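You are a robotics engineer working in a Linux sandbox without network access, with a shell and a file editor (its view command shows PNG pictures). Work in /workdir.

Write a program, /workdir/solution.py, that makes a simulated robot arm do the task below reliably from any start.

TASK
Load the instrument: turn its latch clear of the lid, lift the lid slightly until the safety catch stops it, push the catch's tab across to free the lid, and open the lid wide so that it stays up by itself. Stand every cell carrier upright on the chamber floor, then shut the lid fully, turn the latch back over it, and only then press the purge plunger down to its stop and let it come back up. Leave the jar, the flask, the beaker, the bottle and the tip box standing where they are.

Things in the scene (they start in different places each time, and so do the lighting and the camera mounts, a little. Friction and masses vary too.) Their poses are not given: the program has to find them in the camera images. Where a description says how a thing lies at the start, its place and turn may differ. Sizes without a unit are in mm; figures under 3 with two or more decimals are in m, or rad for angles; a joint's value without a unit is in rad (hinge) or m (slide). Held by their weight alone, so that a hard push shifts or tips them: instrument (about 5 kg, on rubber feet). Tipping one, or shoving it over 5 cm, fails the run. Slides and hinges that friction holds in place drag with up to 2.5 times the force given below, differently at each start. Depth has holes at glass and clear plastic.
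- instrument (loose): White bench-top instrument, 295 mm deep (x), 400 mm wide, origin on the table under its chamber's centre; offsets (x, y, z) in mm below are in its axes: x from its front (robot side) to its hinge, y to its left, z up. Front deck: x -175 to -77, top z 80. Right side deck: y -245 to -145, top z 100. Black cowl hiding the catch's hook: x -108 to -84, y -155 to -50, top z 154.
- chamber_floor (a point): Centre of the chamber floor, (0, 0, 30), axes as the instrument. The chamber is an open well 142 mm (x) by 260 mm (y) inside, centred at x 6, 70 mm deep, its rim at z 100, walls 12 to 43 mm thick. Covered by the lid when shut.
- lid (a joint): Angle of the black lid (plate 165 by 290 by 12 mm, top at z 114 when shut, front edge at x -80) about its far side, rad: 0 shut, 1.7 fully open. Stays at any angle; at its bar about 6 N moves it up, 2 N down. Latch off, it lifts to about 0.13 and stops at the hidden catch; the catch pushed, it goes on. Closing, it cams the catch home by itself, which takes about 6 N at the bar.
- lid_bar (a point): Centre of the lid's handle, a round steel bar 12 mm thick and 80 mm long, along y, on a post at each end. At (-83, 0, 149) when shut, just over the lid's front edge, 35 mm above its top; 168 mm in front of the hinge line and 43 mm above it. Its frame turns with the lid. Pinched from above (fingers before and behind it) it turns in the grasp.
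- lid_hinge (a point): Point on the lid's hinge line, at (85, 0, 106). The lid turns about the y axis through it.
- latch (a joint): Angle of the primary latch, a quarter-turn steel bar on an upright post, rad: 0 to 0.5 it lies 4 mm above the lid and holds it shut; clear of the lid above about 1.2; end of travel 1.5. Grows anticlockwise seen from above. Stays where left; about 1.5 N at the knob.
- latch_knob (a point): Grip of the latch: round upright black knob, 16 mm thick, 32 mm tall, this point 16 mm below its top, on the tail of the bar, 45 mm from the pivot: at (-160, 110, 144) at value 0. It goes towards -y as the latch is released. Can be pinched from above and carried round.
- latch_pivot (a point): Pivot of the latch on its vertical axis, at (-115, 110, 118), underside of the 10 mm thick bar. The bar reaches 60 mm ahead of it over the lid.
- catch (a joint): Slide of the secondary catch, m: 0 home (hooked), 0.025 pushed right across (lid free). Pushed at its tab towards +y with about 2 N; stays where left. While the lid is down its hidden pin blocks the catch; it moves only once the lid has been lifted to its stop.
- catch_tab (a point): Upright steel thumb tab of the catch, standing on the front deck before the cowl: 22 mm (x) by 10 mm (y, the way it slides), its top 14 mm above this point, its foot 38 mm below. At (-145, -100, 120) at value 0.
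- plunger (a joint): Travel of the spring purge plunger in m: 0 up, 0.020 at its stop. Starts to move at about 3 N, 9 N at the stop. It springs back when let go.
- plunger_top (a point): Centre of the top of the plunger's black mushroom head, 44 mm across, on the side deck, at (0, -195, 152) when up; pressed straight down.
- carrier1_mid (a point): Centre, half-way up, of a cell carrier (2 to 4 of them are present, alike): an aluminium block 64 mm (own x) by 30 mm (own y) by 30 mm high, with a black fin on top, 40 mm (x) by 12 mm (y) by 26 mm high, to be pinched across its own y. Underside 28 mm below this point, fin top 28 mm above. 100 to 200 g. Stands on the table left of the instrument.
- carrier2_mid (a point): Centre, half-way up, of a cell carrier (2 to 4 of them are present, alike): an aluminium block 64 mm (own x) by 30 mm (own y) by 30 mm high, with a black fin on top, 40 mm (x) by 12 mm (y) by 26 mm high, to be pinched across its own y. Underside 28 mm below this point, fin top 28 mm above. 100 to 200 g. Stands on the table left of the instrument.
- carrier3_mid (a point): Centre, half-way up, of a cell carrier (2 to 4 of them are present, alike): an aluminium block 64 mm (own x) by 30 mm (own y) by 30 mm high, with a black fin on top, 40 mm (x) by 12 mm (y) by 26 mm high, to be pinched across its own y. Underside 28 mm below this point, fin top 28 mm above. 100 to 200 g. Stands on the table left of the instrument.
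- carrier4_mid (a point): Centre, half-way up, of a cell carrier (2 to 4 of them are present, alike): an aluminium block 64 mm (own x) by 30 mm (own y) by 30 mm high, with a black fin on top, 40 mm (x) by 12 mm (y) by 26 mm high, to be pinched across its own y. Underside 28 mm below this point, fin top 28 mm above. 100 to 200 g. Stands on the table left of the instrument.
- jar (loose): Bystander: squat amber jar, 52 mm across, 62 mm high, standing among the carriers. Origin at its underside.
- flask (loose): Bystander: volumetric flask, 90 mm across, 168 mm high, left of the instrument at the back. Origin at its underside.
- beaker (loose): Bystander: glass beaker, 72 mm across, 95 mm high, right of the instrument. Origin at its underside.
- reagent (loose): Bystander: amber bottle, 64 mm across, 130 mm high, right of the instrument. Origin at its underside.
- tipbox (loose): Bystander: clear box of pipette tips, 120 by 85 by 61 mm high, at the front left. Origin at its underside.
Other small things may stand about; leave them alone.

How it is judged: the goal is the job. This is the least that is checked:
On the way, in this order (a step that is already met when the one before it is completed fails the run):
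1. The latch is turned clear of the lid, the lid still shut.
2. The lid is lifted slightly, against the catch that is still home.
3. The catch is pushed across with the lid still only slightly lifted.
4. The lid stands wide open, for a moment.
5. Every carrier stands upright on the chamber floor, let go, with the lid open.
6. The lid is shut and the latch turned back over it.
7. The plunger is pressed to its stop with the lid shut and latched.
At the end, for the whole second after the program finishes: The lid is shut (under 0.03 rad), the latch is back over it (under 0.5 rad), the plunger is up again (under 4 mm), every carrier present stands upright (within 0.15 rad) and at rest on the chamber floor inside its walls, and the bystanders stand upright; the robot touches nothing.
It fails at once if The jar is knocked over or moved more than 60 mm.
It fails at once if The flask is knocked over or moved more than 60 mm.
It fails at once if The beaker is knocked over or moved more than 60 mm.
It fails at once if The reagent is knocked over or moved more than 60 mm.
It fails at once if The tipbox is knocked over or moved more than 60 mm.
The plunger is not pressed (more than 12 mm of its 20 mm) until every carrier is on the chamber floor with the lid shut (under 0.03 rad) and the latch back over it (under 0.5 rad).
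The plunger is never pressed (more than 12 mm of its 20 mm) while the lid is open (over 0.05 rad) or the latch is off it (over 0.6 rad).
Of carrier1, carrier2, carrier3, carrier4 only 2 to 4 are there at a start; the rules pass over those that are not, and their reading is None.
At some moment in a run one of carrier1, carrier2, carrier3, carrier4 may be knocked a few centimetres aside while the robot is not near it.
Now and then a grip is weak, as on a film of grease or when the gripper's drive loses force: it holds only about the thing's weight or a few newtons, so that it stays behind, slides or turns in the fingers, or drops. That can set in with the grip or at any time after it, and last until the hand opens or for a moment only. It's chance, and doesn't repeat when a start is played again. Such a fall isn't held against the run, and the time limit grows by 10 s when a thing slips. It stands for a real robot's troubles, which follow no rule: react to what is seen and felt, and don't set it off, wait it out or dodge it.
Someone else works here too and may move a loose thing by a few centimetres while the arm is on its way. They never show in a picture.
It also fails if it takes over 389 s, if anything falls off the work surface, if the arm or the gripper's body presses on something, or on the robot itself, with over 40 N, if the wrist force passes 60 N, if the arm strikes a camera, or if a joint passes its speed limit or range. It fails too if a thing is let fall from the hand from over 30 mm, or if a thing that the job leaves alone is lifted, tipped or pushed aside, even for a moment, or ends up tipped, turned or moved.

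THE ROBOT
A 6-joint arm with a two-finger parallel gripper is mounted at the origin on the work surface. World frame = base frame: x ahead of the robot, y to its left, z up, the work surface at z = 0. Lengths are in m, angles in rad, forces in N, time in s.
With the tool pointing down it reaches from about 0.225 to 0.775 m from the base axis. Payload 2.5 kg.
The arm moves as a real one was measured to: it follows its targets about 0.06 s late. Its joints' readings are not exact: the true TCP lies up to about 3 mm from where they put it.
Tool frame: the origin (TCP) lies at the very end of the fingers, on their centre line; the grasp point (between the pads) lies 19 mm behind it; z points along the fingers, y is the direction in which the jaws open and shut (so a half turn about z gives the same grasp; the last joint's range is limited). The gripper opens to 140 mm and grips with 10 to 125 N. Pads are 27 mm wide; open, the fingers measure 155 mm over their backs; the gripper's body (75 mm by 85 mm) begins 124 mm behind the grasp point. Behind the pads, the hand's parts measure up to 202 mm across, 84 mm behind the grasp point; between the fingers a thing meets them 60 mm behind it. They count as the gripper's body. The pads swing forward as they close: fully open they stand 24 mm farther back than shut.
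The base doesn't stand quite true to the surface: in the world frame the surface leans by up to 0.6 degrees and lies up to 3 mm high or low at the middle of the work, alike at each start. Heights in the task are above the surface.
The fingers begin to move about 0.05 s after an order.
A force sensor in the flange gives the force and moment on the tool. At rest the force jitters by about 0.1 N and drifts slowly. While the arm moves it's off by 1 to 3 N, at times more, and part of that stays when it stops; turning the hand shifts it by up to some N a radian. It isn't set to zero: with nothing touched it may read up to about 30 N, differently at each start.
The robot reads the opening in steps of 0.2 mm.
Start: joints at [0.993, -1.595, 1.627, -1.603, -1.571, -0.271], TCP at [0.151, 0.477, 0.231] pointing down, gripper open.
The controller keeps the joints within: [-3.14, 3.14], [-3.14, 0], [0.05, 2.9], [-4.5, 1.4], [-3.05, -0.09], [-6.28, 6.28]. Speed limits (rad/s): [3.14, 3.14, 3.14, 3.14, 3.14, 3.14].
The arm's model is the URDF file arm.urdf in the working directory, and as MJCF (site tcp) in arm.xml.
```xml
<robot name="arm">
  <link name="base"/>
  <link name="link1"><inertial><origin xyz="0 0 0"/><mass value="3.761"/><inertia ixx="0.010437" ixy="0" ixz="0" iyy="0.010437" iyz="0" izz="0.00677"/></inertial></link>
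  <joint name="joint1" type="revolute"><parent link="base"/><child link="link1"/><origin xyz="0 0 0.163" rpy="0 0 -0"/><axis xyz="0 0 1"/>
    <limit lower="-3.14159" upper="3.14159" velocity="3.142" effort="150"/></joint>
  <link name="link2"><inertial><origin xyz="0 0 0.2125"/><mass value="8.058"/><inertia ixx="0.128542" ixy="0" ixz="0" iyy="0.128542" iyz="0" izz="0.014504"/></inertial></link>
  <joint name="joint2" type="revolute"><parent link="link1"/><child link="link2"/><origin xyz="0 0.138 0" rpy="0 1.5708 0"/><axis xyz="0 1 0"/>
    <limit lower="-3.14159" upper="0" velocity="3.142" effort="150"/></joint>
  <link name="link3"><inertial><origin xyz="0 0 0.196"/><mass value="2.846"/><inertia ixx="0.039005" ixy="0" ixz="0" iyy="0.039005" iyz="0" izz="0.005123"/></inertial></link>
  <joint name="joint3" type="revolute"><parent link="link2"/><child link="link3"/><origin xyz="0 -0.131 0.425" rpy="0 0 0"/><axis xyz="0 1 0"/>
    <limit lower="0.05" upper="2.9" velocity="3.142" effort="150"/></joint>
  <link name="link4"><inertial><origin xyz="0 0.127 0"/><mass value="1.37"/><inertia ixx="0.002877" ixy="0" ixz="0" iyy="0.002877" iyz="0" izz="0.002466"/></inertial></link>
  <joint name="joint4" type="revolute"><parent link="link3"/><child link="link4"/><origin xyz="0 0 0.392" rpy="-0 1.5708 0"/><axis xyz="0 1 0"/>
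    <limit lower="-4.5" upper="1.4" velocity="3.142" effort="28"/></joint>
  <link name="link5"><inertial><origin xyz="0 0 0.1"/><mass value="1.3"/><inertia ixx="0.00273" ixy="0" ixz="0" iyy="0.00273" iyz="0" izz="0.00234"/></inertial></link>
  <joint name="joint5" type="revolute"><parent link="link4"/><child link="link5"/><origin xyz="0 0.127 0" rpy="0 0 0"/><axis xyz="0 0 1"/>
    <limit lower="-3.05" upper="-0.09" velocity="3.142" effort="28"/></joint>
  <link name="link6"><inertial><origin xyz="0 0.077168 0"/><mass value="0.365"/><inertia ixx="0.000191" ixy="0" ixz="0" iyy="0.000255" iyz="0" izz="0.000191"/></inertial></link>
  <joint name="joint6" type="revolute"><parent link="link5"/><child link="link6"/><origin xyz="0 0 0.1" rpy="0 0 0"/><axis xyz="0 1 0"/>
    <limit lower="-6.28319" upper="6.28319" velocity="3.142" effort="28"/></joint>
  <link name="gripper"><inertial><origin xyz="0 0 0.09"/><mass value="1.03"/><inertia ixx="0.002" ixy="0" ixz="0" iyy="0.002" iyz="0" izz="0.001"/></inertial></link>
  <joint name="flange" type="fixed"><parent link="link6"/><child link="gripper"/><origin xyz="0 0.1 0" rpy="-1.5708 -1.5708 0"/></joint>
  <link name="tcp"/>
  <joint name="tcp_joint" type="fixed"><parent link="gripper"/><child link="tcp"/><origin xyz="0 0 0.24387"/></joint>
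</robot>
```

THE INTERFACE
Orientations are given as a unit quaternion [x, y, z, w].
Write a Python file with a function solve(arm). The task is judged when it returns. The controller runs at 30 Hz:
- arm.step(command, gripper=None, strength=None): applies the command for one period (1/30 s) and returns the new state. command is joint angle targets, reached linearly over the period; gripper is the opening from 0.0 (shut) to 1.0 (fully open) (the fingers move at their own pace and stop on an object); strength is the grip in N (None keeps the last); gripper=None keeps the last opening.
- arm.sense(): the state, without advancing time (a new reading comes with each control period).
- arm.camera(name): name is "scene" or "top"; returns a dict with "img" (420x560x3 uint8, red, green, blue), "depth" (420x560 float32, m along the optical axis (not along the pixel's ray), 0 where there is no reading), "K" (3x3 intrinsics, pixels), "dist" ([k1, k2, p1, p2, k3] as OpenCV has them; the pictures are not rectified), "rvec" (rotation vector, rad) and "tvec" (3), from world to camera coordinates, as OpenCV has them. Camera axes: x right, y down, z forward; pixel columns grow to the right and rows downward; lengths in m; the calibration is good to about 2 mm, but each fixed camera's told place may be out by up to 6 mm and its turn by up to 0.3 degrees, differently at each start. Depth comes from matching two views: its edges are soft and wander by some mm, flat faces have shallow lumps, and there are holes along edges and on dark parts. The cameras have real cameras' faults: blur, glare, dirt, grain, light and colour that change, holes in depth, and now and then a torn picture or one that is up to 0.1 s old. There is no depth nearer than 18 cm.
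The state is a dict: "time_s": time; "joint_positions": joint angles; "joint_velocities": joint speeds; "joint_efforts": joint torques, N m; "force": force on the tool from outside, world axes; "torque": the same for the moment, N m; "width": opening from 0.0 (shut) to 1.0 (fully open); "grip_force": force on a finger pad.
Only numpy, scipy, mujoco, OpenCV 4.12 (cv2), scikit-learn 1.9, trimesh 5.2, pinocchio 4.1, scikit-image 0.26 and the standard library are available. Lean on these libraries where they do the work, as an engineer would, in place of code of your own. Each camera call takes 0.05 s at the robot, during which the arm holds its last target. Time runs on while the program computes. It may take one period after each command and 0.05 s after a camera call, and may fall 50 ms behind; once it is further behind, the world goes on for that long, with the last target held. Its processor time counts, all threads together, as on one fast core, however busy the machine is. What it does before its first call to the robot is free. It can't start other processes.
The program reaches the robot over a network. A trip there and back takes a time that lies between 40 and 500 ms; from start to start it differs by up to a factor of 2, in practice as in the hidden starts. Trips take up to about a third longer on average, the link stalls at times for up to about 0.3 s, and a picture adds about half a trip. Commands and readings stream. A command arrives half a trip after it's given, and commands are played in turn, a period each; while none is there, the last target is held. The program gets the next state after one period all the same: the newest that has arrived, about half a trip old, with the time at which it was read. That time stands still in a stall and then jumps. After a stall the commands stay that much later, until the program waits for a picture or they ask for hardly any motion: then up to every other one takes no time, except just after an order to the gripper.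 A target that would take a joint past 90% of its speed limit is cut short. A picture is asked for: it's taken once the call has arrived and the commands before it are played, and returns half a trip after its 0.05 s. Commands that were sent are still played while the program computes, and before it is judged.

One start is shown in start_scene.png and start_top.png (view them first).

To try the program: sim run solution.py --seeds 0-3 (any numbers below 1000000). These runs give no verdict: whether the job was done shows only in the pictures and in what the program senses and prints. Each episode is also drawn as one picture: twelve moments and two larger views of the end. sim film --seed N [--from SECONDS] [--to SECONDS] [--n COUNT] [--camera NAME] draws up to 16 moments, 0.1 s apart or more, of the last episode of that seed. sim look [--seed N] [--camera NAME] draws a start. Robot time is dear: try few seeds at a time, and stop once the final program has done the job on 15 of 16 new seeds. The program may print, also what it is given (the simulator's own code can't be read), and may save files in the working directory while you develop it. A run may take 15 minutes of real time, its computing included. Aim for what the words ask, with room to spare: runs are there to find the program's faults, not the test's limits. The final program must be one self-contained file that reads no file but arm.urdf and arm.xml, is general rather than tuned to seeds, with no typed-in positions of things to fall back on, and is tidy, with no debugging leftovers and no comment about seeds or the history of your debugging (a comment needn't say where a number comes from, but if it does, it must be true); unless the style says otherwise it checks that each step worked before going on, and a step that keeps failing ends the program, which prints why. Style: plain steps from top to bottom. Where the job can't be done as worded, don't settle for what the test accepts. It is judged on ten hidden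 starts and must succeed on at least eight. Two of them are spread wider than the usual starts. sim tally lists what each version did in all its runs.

View /workdir/start_scene.png

View /workdir/start_top.png

```bash
cd /workdir; ls -la; cat arm.xml; sim --help; nproc; free -g
```

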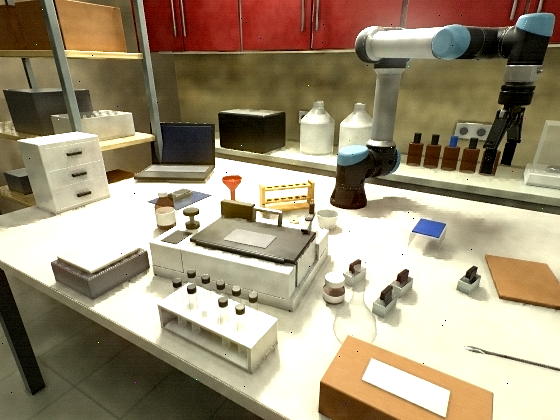

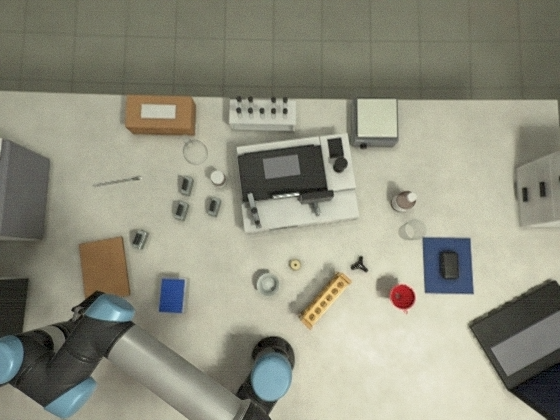

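```text
total 756
drwxr-xr-x  3 agent agent   4096 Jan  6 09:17 .
drwxr-xr-x 23 root  root    4096 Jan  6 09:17 ..
-rw-r--r--  1 agent agent   2854 Jan  1  1970 arm.urdf
-rw-r--r--  1 agent agent   1910 Jan  1  1970 arm.xml
drwxr-xr-x  2 agent agent   4096 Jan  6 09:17 pics
-rw-r--r--  1 agent agent 366500 Jan  1  1970 start_scene.png
-rw-r--r--  1 agent agent 382053 Jan  1  1970 start_top.png
<mujoco model="arm">
  <compiler angle="radian" eulerseq="XYZ"/>
  <worldbody>
    <body name="link1" pos="0 0 0.163" euler="0 0 -0">
      <joint name="joint1" axis="0 0 1" range="-3.14159 3.14159" armature="2.92"/>
      <inertial pos="0 0 0" mass="3.761" fullinertia="0.010437 0.010437 0.00677 0 0 0"/>
      <body name="link2" pos="0 0.138 0" euler="0 1.5708 0">
        <joint name="joint2" axis="0 1 0" range="-3.14159 0" armature="2.93"/>
        <inertial pos="0 0 0.2125" mass="8.058" fullinertia="0.128542 0.128542 0.014504 0 0 0"/>
        <body name="link3" pos="0 -0.131 0.425" euler="0 0 0">
          <joint name="joint3" axis="0 1 0" range="0.05 2.9" armature="2.59"/>
          <inertial pos="0 0 0.196" mass="2.846" fullinertia="0.039005 0.039005 0.005123 0 0 0"/>
          <body name="link4" pos="0 0 0.392" euler="-0 1.5708 0">
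            <joint name="joint4" axis="0 1 0" range="-4.5 1.4" armature="0.304"/>
            <inertial pos="0 0.127 0" mass="1.37" fullinertia="0.002877 0.002877 0.002466 0 0 0"/>
            <body name="link5" pos="0 0.127 0" euler="0 0 0">
              <joint name="joint5" axis="0 0 1" range="-3.05 -0.09" armature="0.299"/>
              <inertial pos="0 0 0.1" mass="1.3" fullinertia="0.00273 0.00273 0.00234 0 0 0"/>
              <body name="link6" pos="0 0 0.1" euler="0 0 0">
                <joint name="joint6" axis="0 1 0" range="-6.28319 6.28319" armature="0.292"/>
                <inertial pos="0 0.077168 0" mass="0.365" fullinertia="0.000191 0.000255 0.000191 0 0 0"/>
                <body name="gripper" pos="0 0.1 0" euler="-1.5708 -1.5708 0">
                  <inertial pos="0 0 0.090" mass="1.03" diaginertia="0.002 0.002 0.001"/>
                  <site name="tcp" pos="0 0 0.24387"/>
                </body>
              </body>
            </body>
          </body>
        </body>
      </body>
    </body>
  </worldbody>
</mujoco>usage: sim [-h] {run,look,film,tally} ...

positional arguments:
  {run,look,film,tally}

options:
  -h, --help            show this help message and exit
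4
               total        used        free      shared  buff/cache   available
Mem:               7           0           7           0           0           7
Swap:              0           0           0
```

```bash
cd /workdir; sim run --help; sim look --help; sim film --help; sim tally --help; sim tally; ls pics; which python python3; python3 -c "import cv2, mujoco, matplotlib; print(cv2.__version__, mujoco.__version__)"
```

```text
usage: sim run [-h] [--seeds SEEDS] [--film] program

positional arguments:
  program

options:
  -h, --help     show this help message and exit
  --seeds SEEDS
  --film
usage: sim look [-h] [--seed SEED] [--camera CAMERA]

options:
  -h, --help       show this help message and exit
  --seed SEED
  --camera CAMERA
usage: sim film [-h] [--seed SEED] [--from START] [--to STOP] [--n N]
                [--camera CAMERA]

options:
  -h, --help       show this help message and exit
  --seed SEED
  --from START
  --to STOP
  --n N
  --camera CAMERA
usage: sim tally [-h] [program]

positional arguments:
  program

options:
  -h, --help  show this help message and exit
no runs yet
/bin/python
/bin/python3
Traceback (most recent call last):
  File "<string>", line 1, in <module>
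    import cv2, mujoco, matplotlib; print(cv2.__version__, mujoco.__version__)
    ^^^^^^^^^^^^^^^^^^^^^^^^^^^^^^
ModuleNotFoundError: No module named 'matplotlib'
```

```bash
cd /workdir; mkdir -p data; cat > cap.py <<'E'
import numpy as np, pickle, time, os
def solve(arm):
    s=arm.sense(); print(s)
    out={'s':s,'top':[],'scene':[]}
    for i in range(6):
        for c in ('top','scene'):
            out[c].append(arm.camera(c))
    s2=arm.sense(); print(s2['time_s'])
    n=len(os.listdir('data'))
    pickle.dump(out,open('data/cap_%d.pkl'%(time.time()*1000),'wb'))
    for c in ('top','scene'):
        print({k:v for k,v in out[c][0].items() if k not in('img','depth')})
E
time sim run cap.py --seeds 0-1; ls -la data pics
```

```text
seed 0: ran (4.98 s)
  peaks (forces smoothed over 0.04 s; joint_speed as a share of its limit): {'wrist_N': 0.03, 'joint_speed': 0.0}
  printed:
    {'time_s': 0.0, 'joint_positions': array([ 0.9927  , -1.5945  ,  1.6272  , -1.6035  , -1.5708  , -0.271308]), 'joint_velocities': array([ 9.65434467e-04, -7.21540863e-04, -2.78289226e-03, -1.27267654e-04,
           -2.57862148e-03, -3.76919376e-05]), 'joint_efforts': array([-1.26051141e-01, -2.25312242e+01, -2.37084028e+01, -2.68960252e+00,
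           -3.37640523e-02,  1.60675606e-02]), 'force': array([  7.84868709,  15.05583488, -25.21665087]), 'torque': array([ 0.37875821, -0.46568172, -0.15958729]), 'grip_force': 0.0, 'width': 1.0001214285714284}
    3.6
    {'K': array([[351.3125,   0.    , 279.85  ],
           [  0.    , 351.3125, 224.025 ],
           [  0.    ,   0.    ,   1.    ]]), 'dist': array([0.0427, 0.    , 0.    , 0.    , 0.    ]), 'rvec': array([ 2.14015832, -2.15658707,  0.14331289]), 'tvec': array([-0.03447364,  0.48049046,  1.18698682])}
    {'K': array([[347.6375,   0.    , 282.3   ],
           [  0.    , 347.6375, 216.2375],
           [  0.    ,   0.    ,   1.    ]]), 'dist': array([0.0292, 0.    , 0.    , 0.    , 0.    ]), 'rvec': array([ 1.12825576,  1.97096152, -1.23510356]), 'tvec': array([ 0.24461736, -0.06681936,  1.44422887])}
seed 1: ran (5.1 s)
  peaks (forces smoothed over 0.04 s; joint_speed as a share of its limit): {'wrist_N': 0.03, 'joint_speed': 0.0}
  printed:
    {'time_s': 0.0, 'joint_positions': array([ 0.9927  , -1.5945  ,  1.6272  , -1.6035  , -1.5708  , -0.271296]), 'joint_velocities': array([-0.00058798,  0.00037351, -0.00245158,  0.00071416,  0.00174405,
            0.00192236]), 'joint_efforts': array([-1.17345878e-01, -2.25838649e+01, -2.36885344e+01, -2.68364091e+00,
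            1.05960317e-02,  3.73930746e-02]), 'force': array([  2.23395674, -14.37408697,  -6.50301889]), 'torque': array([-0.15681821,  0.05299874, -0.16297508]), 'grip_force': 0.0, 'width': 1.0001214285714284}
    3.7167
    {'K': array([[351.3125,   0.    , 279.85  ],
           [  0.    , 351.3125, 224.025 ],
           [  0.    ,   0.    ,   1.    ]]), 'dist': array([0.0427, 0.    , 0.    , 0.    , 0.    ]), 'rvec': array([ 2.11917239, -2.16362027,  0.14741192]), 'tvec': array([-0.01324883,  0.47705595,  1.20625325])}
    {'K': array([[347.6375,   0.    , 282.3   ],
           [  0.    , 347.6375, 216.2375],
           [  0.    ,   0.    ,   1.    ]]), 'dist': array([0.0292, 0.    , 0.    , 0.    , 0.    ]), 'rvec': array([ 1.14222884,  1.92949737, -1.23897776]), 'tvec': array([ 0.22641282, -0.07009969,  1.42868688])}
2 run
data:
total 38608
drwxr-xr-x 2 agent agent     4096 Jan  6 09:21 .
drwxr-xr-x 4 agent agent     4096 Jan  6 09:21 ..
-rw-r--r-- 1 agent agent 19762222 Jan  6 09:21 cap_1799227284408.pkl
-rw-r--r-- 1 agent agent 19762222 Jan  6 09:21 cap_1799227284492.pkl

pics:
total 8
drwxr-xr-x 2 agent agent 4096 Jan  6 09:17 .
drwxr-xr-x 4 agent agent 4096 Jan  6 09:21 ..

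real	0m18.925s
user	0m0.021s
sys	0m0.013s
```

```bash
cd /workdir; cat > v.py <<'E'
import numpy as np, pickle, cv2, glob, sys
fs=sorted(glob.glob('data/cap_*'))
for i,f in enumerate(fs):
    d=pickle.load(open(f,'rb'))
    for c in ('top','scene'):
        R=cv2.Rodrigues(d[c][0]['rvec'])[0]; print(c,-R.T@d[c][0]['tvec'])
d=pickle.load(open(fs[0],'rb'))
for c,box in (('top',(100,80,420,320)),('scene',(130,150,510,370))):
    im=np.median([x['img'] for x in d[c]],0).astype(np.uint8)
    x0,y0,x1,y1=box
    a=cv2.resize(im[y0:y1,x0:x1,::-1],None,fx=4,fy=4,interpolation=cv2.INTER_CUBIC)
    cv2.imwrite(f'/tmp/{c}.png',a)
    f=d[c][0]
    R=cv2.Rodrigues(f['rvec'])[0]
    u,v=np.meshgrid(np.arange(560),np.arange(420))
    n=cv2.undistortPoints(np.stack([u,v],-1).reshape(-1,1,2).astype(float),f['K'],f['dist']).reshape(420,560,2)
    D=f['depth']
    P=(np.dstack([n,np.ones((420,560))])*D[...,None]-f['tvec'])@R
    z=np.clip((P[...,2]+0.02)/0.2,0,1)
    col=cv2.applyColorMap((z*255).astype(np.uint8),cv2.COLORMAP_TURBO); col[D==0]=0
    cv2.imwrite(f'/tmp/{c}_d.png',cv2.resize(col[y0:y1,x0:x1],None,fx=4,fy=4,interpolation=cv2.INTER_NEAREST))
E
python v.py; sim tally; sim look --seed 2; ls pics
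```

View /tmp/top.png

View /tmp/top_d.png

View /tmp/scene.png

View /tmp/scene_d.png

```text
top [ 0.31323229 -0.04248032  1.2414017 ]
scene [1.28420381 0.442721   0.55219398]
top [ 0.29585467 -0.03204528  1.26263531]
scene [1.28676375 0.42155729 0.51366472]
version 1, cap.py: 2 runs, on seeds 0-1; peak wrist force 0 N, highest fall 0 mm, largest shift of a thing to be left alone 0 mm
The program as it stands hasn't run.
picture: /workdir/pics/look_1.png
look_1.png
```

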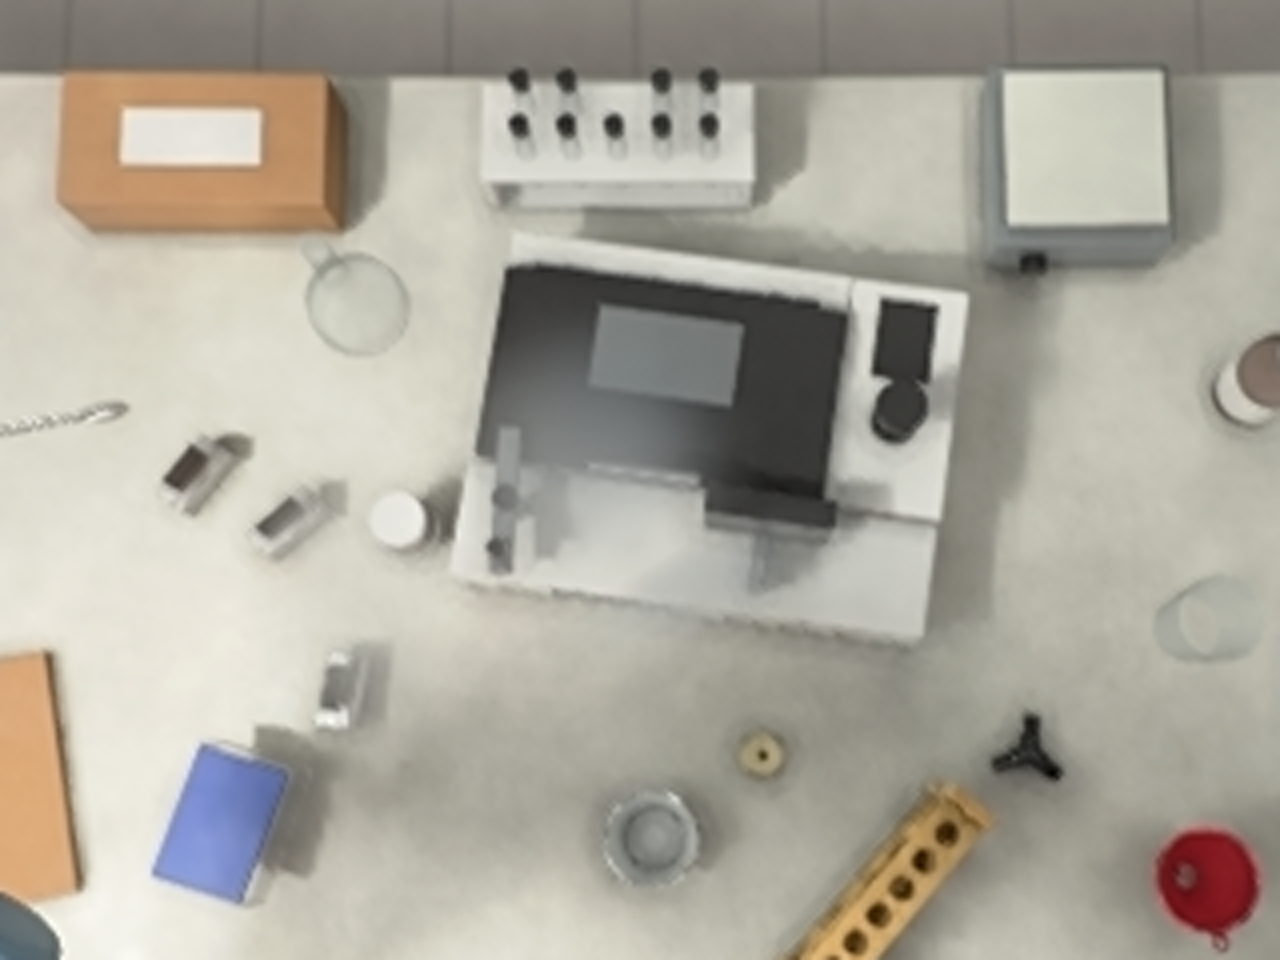

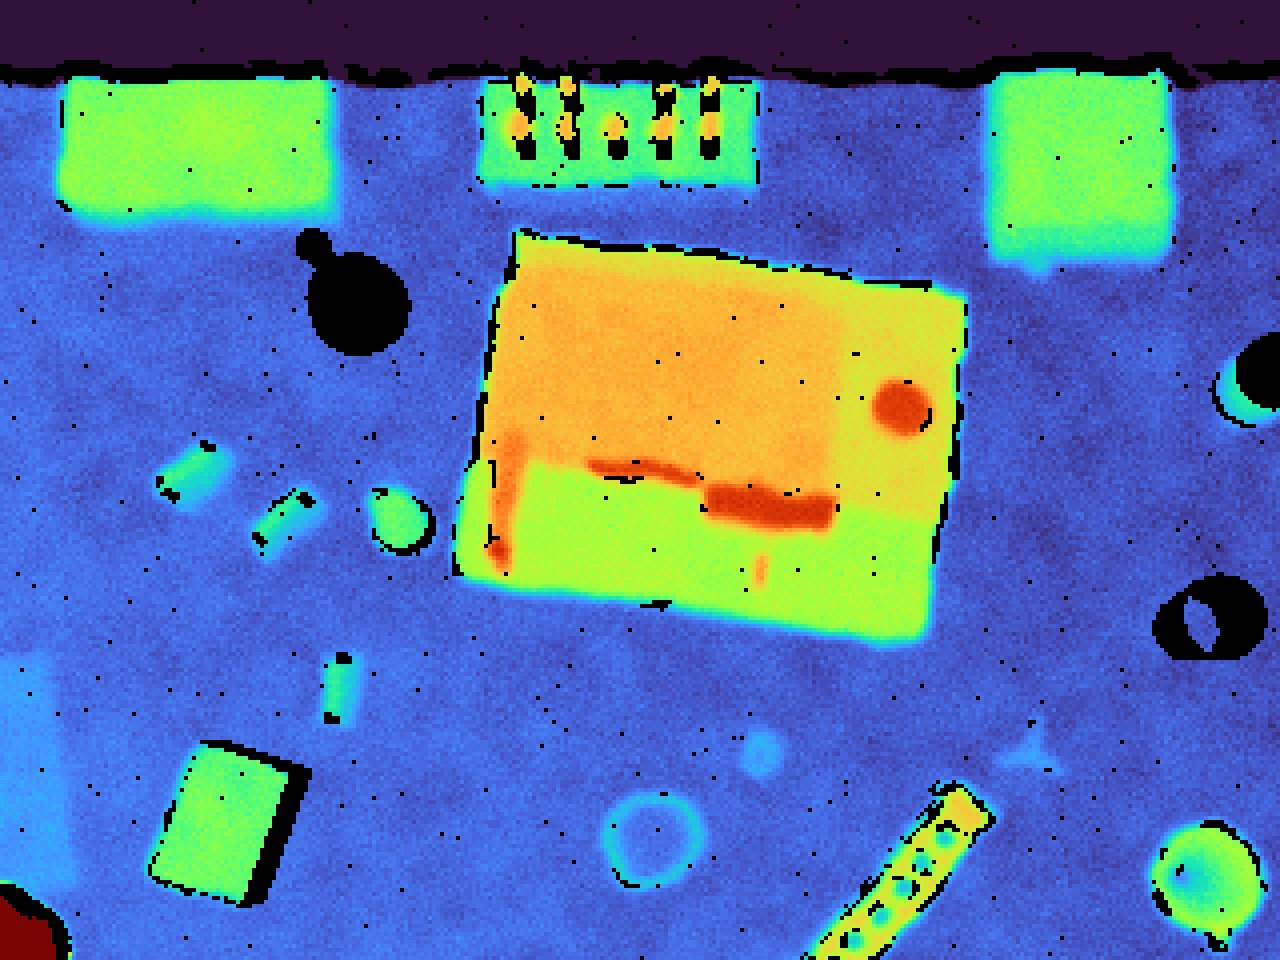

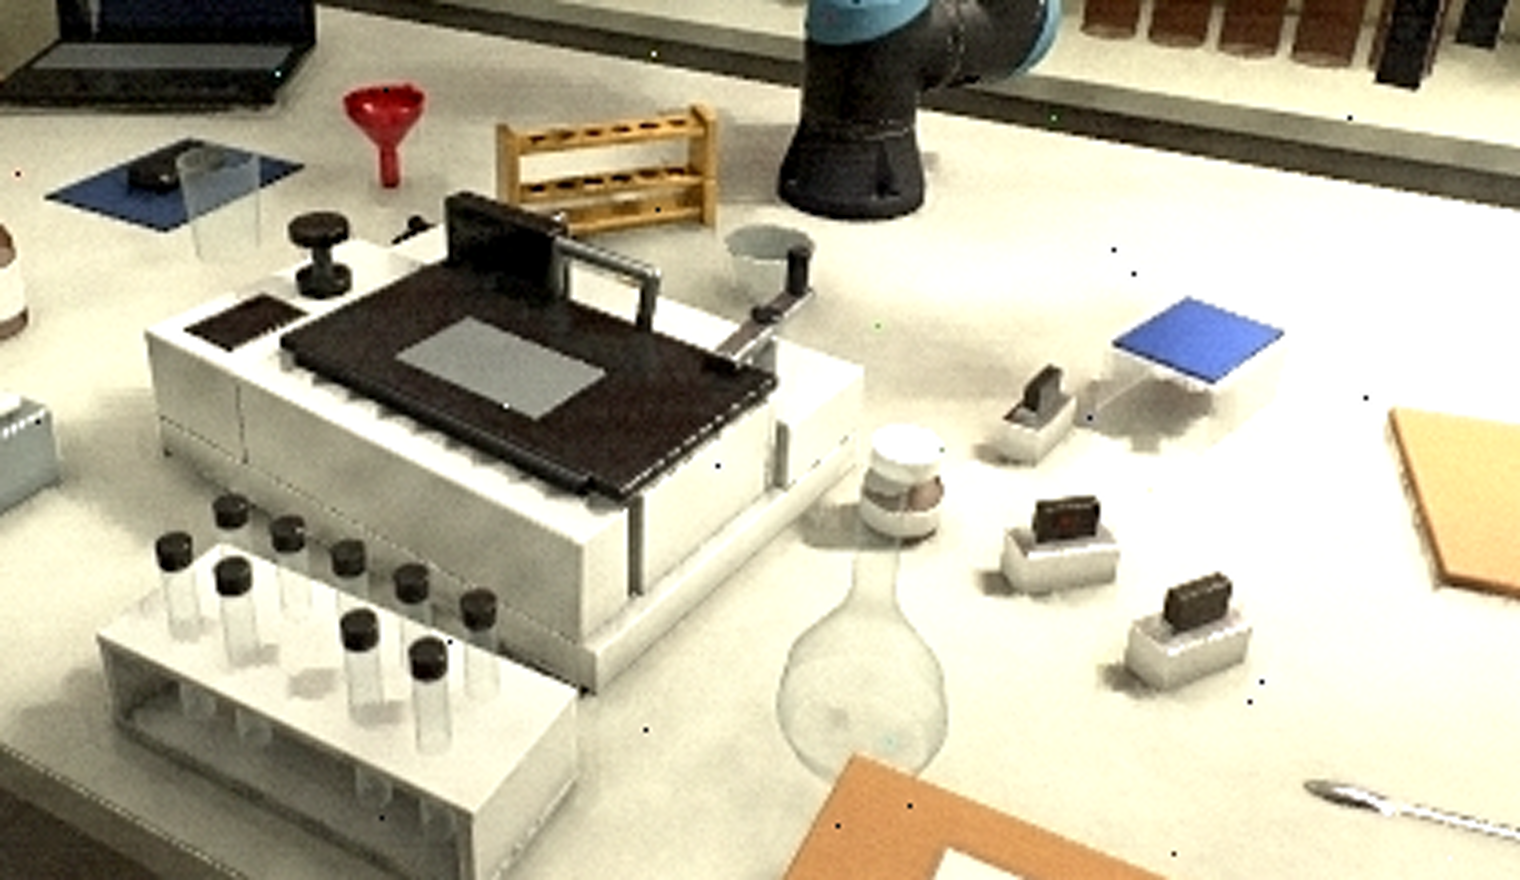

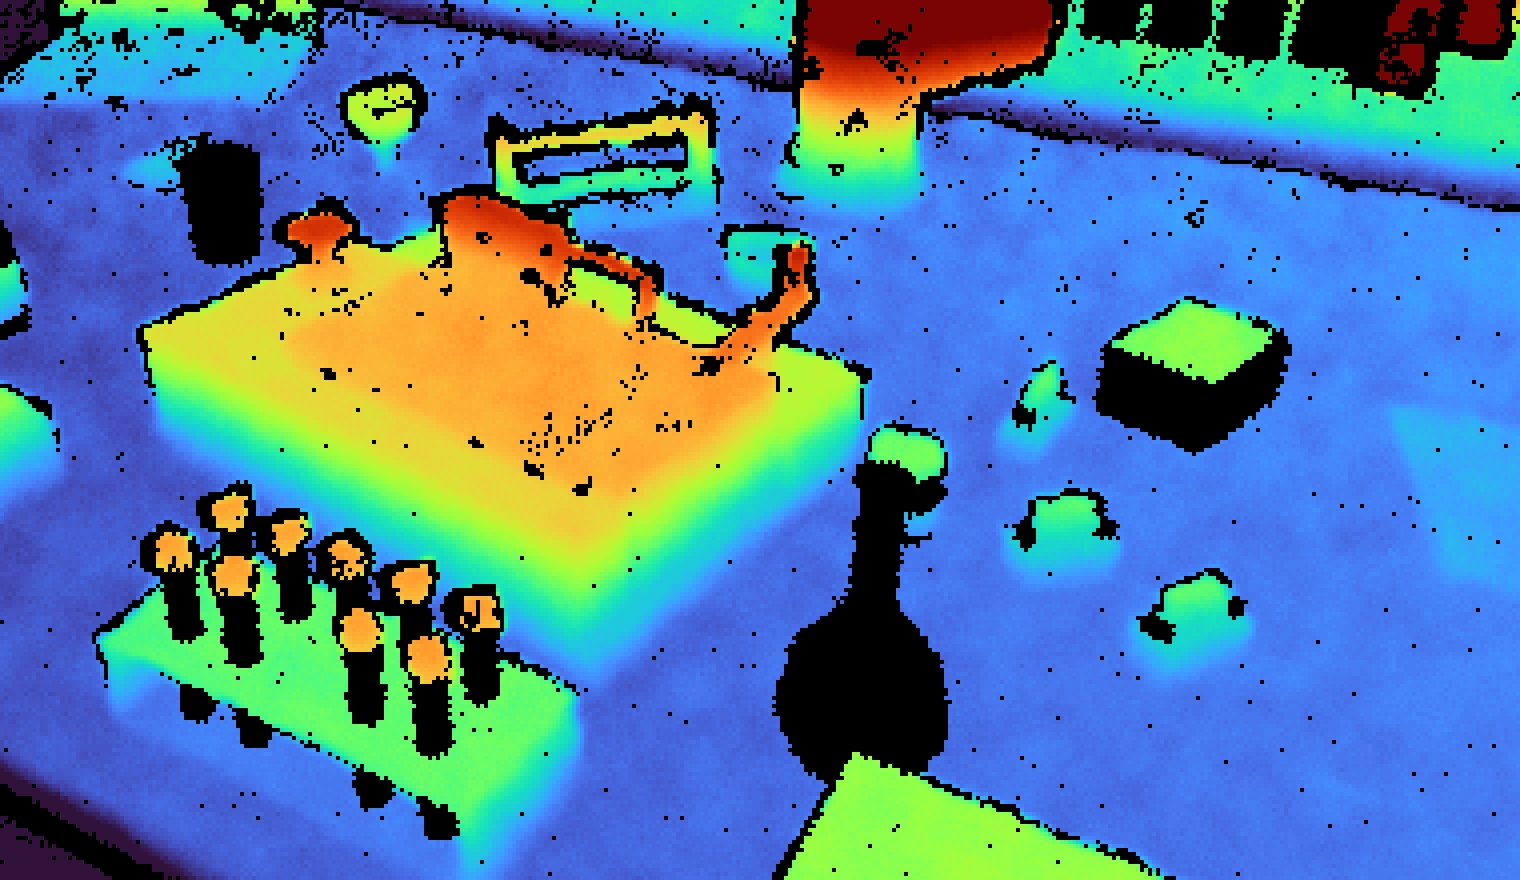

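```bash
cd /workdir; sed -i 's/; print(s)$//; /for c in (.top.,.scene.):$/{n;/print({k/d}' cap.py; cat > cap.py <<'E'
import numpy as np, pickle, time, os
def solve(arm):
    s=arm.sense()
    out={'s':s,'top':[],'scene':[]}
    for i in range(4):
        for c in ('top','scene'):
            out[c].append(arm.camera(c))
    s2=arm.sense(); n='data/cap_%d.pkl'%(time.time()*1e6); print(s2['time_s'],n)
    pickle.dump(out,open(n,'wb'))
E
sim run cap.py --seeds 2-11 | grep -v -e peaks -e printed
cat > v2.py <<'E'
import numpy as np, pickle, cv2, glob, sys
fs=sorted(glob.glob('data/cap_*'))
for c,box in (('top',(80,80,440,330)),('scene',(130,150,530,400))):
    T=[]
    for f in fs:
        d=pickle.load(open(f,'rb')); x0,y0,x1,y1=box
        T.append(cv2.resize(d[c][0]['img'][y0:y1,x0:x1,::-1],None,fx=1.4,fy=1.4,interpolation=cv2.INTER_CUBIC))
    cv2.imwrite(f'/tmp/{c}.png',np.vstack([np.hstack(T[i:i+3]) for i in range(0,12,3)]))
E
python v2.py
```

View /tmp/top.png

View /tmp/scene.png

```text
seed 2: ran (3.55 s)
    2.1583 data/cap_1799227398602104.pkl
seed 3: ran (4.39 s)
    2.9833 data/cap_1799227401780614.pkl
seed 4: ran (3.56 s)
    2.1833 data/cap_1799227401114115.pkl
seed 5: ran (4.16 s)
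    2.7333 data/cap_1799227401657129.pkl
seed 6: ran (4.15 s)
    2.7583 data/cap_1799227413522862.pkl
seed 7: ran (3.83 s)
    2.45 data/cap_1799227416641216.pkl
seed 8: ran (3.9 s)
    2.5167 data/cap_1799227417580898.pkl
seed 9: ran (3.3 s)
    1.9167 data/cap_1799227417183466.pkl
seed 10: ran (3.56 s)
    2.1917 data/cap_1799227426807573.pkl
seed 11: ran (3.76 s)
    2.3667 data/cap_1799227430153381.pkl
10 run
```

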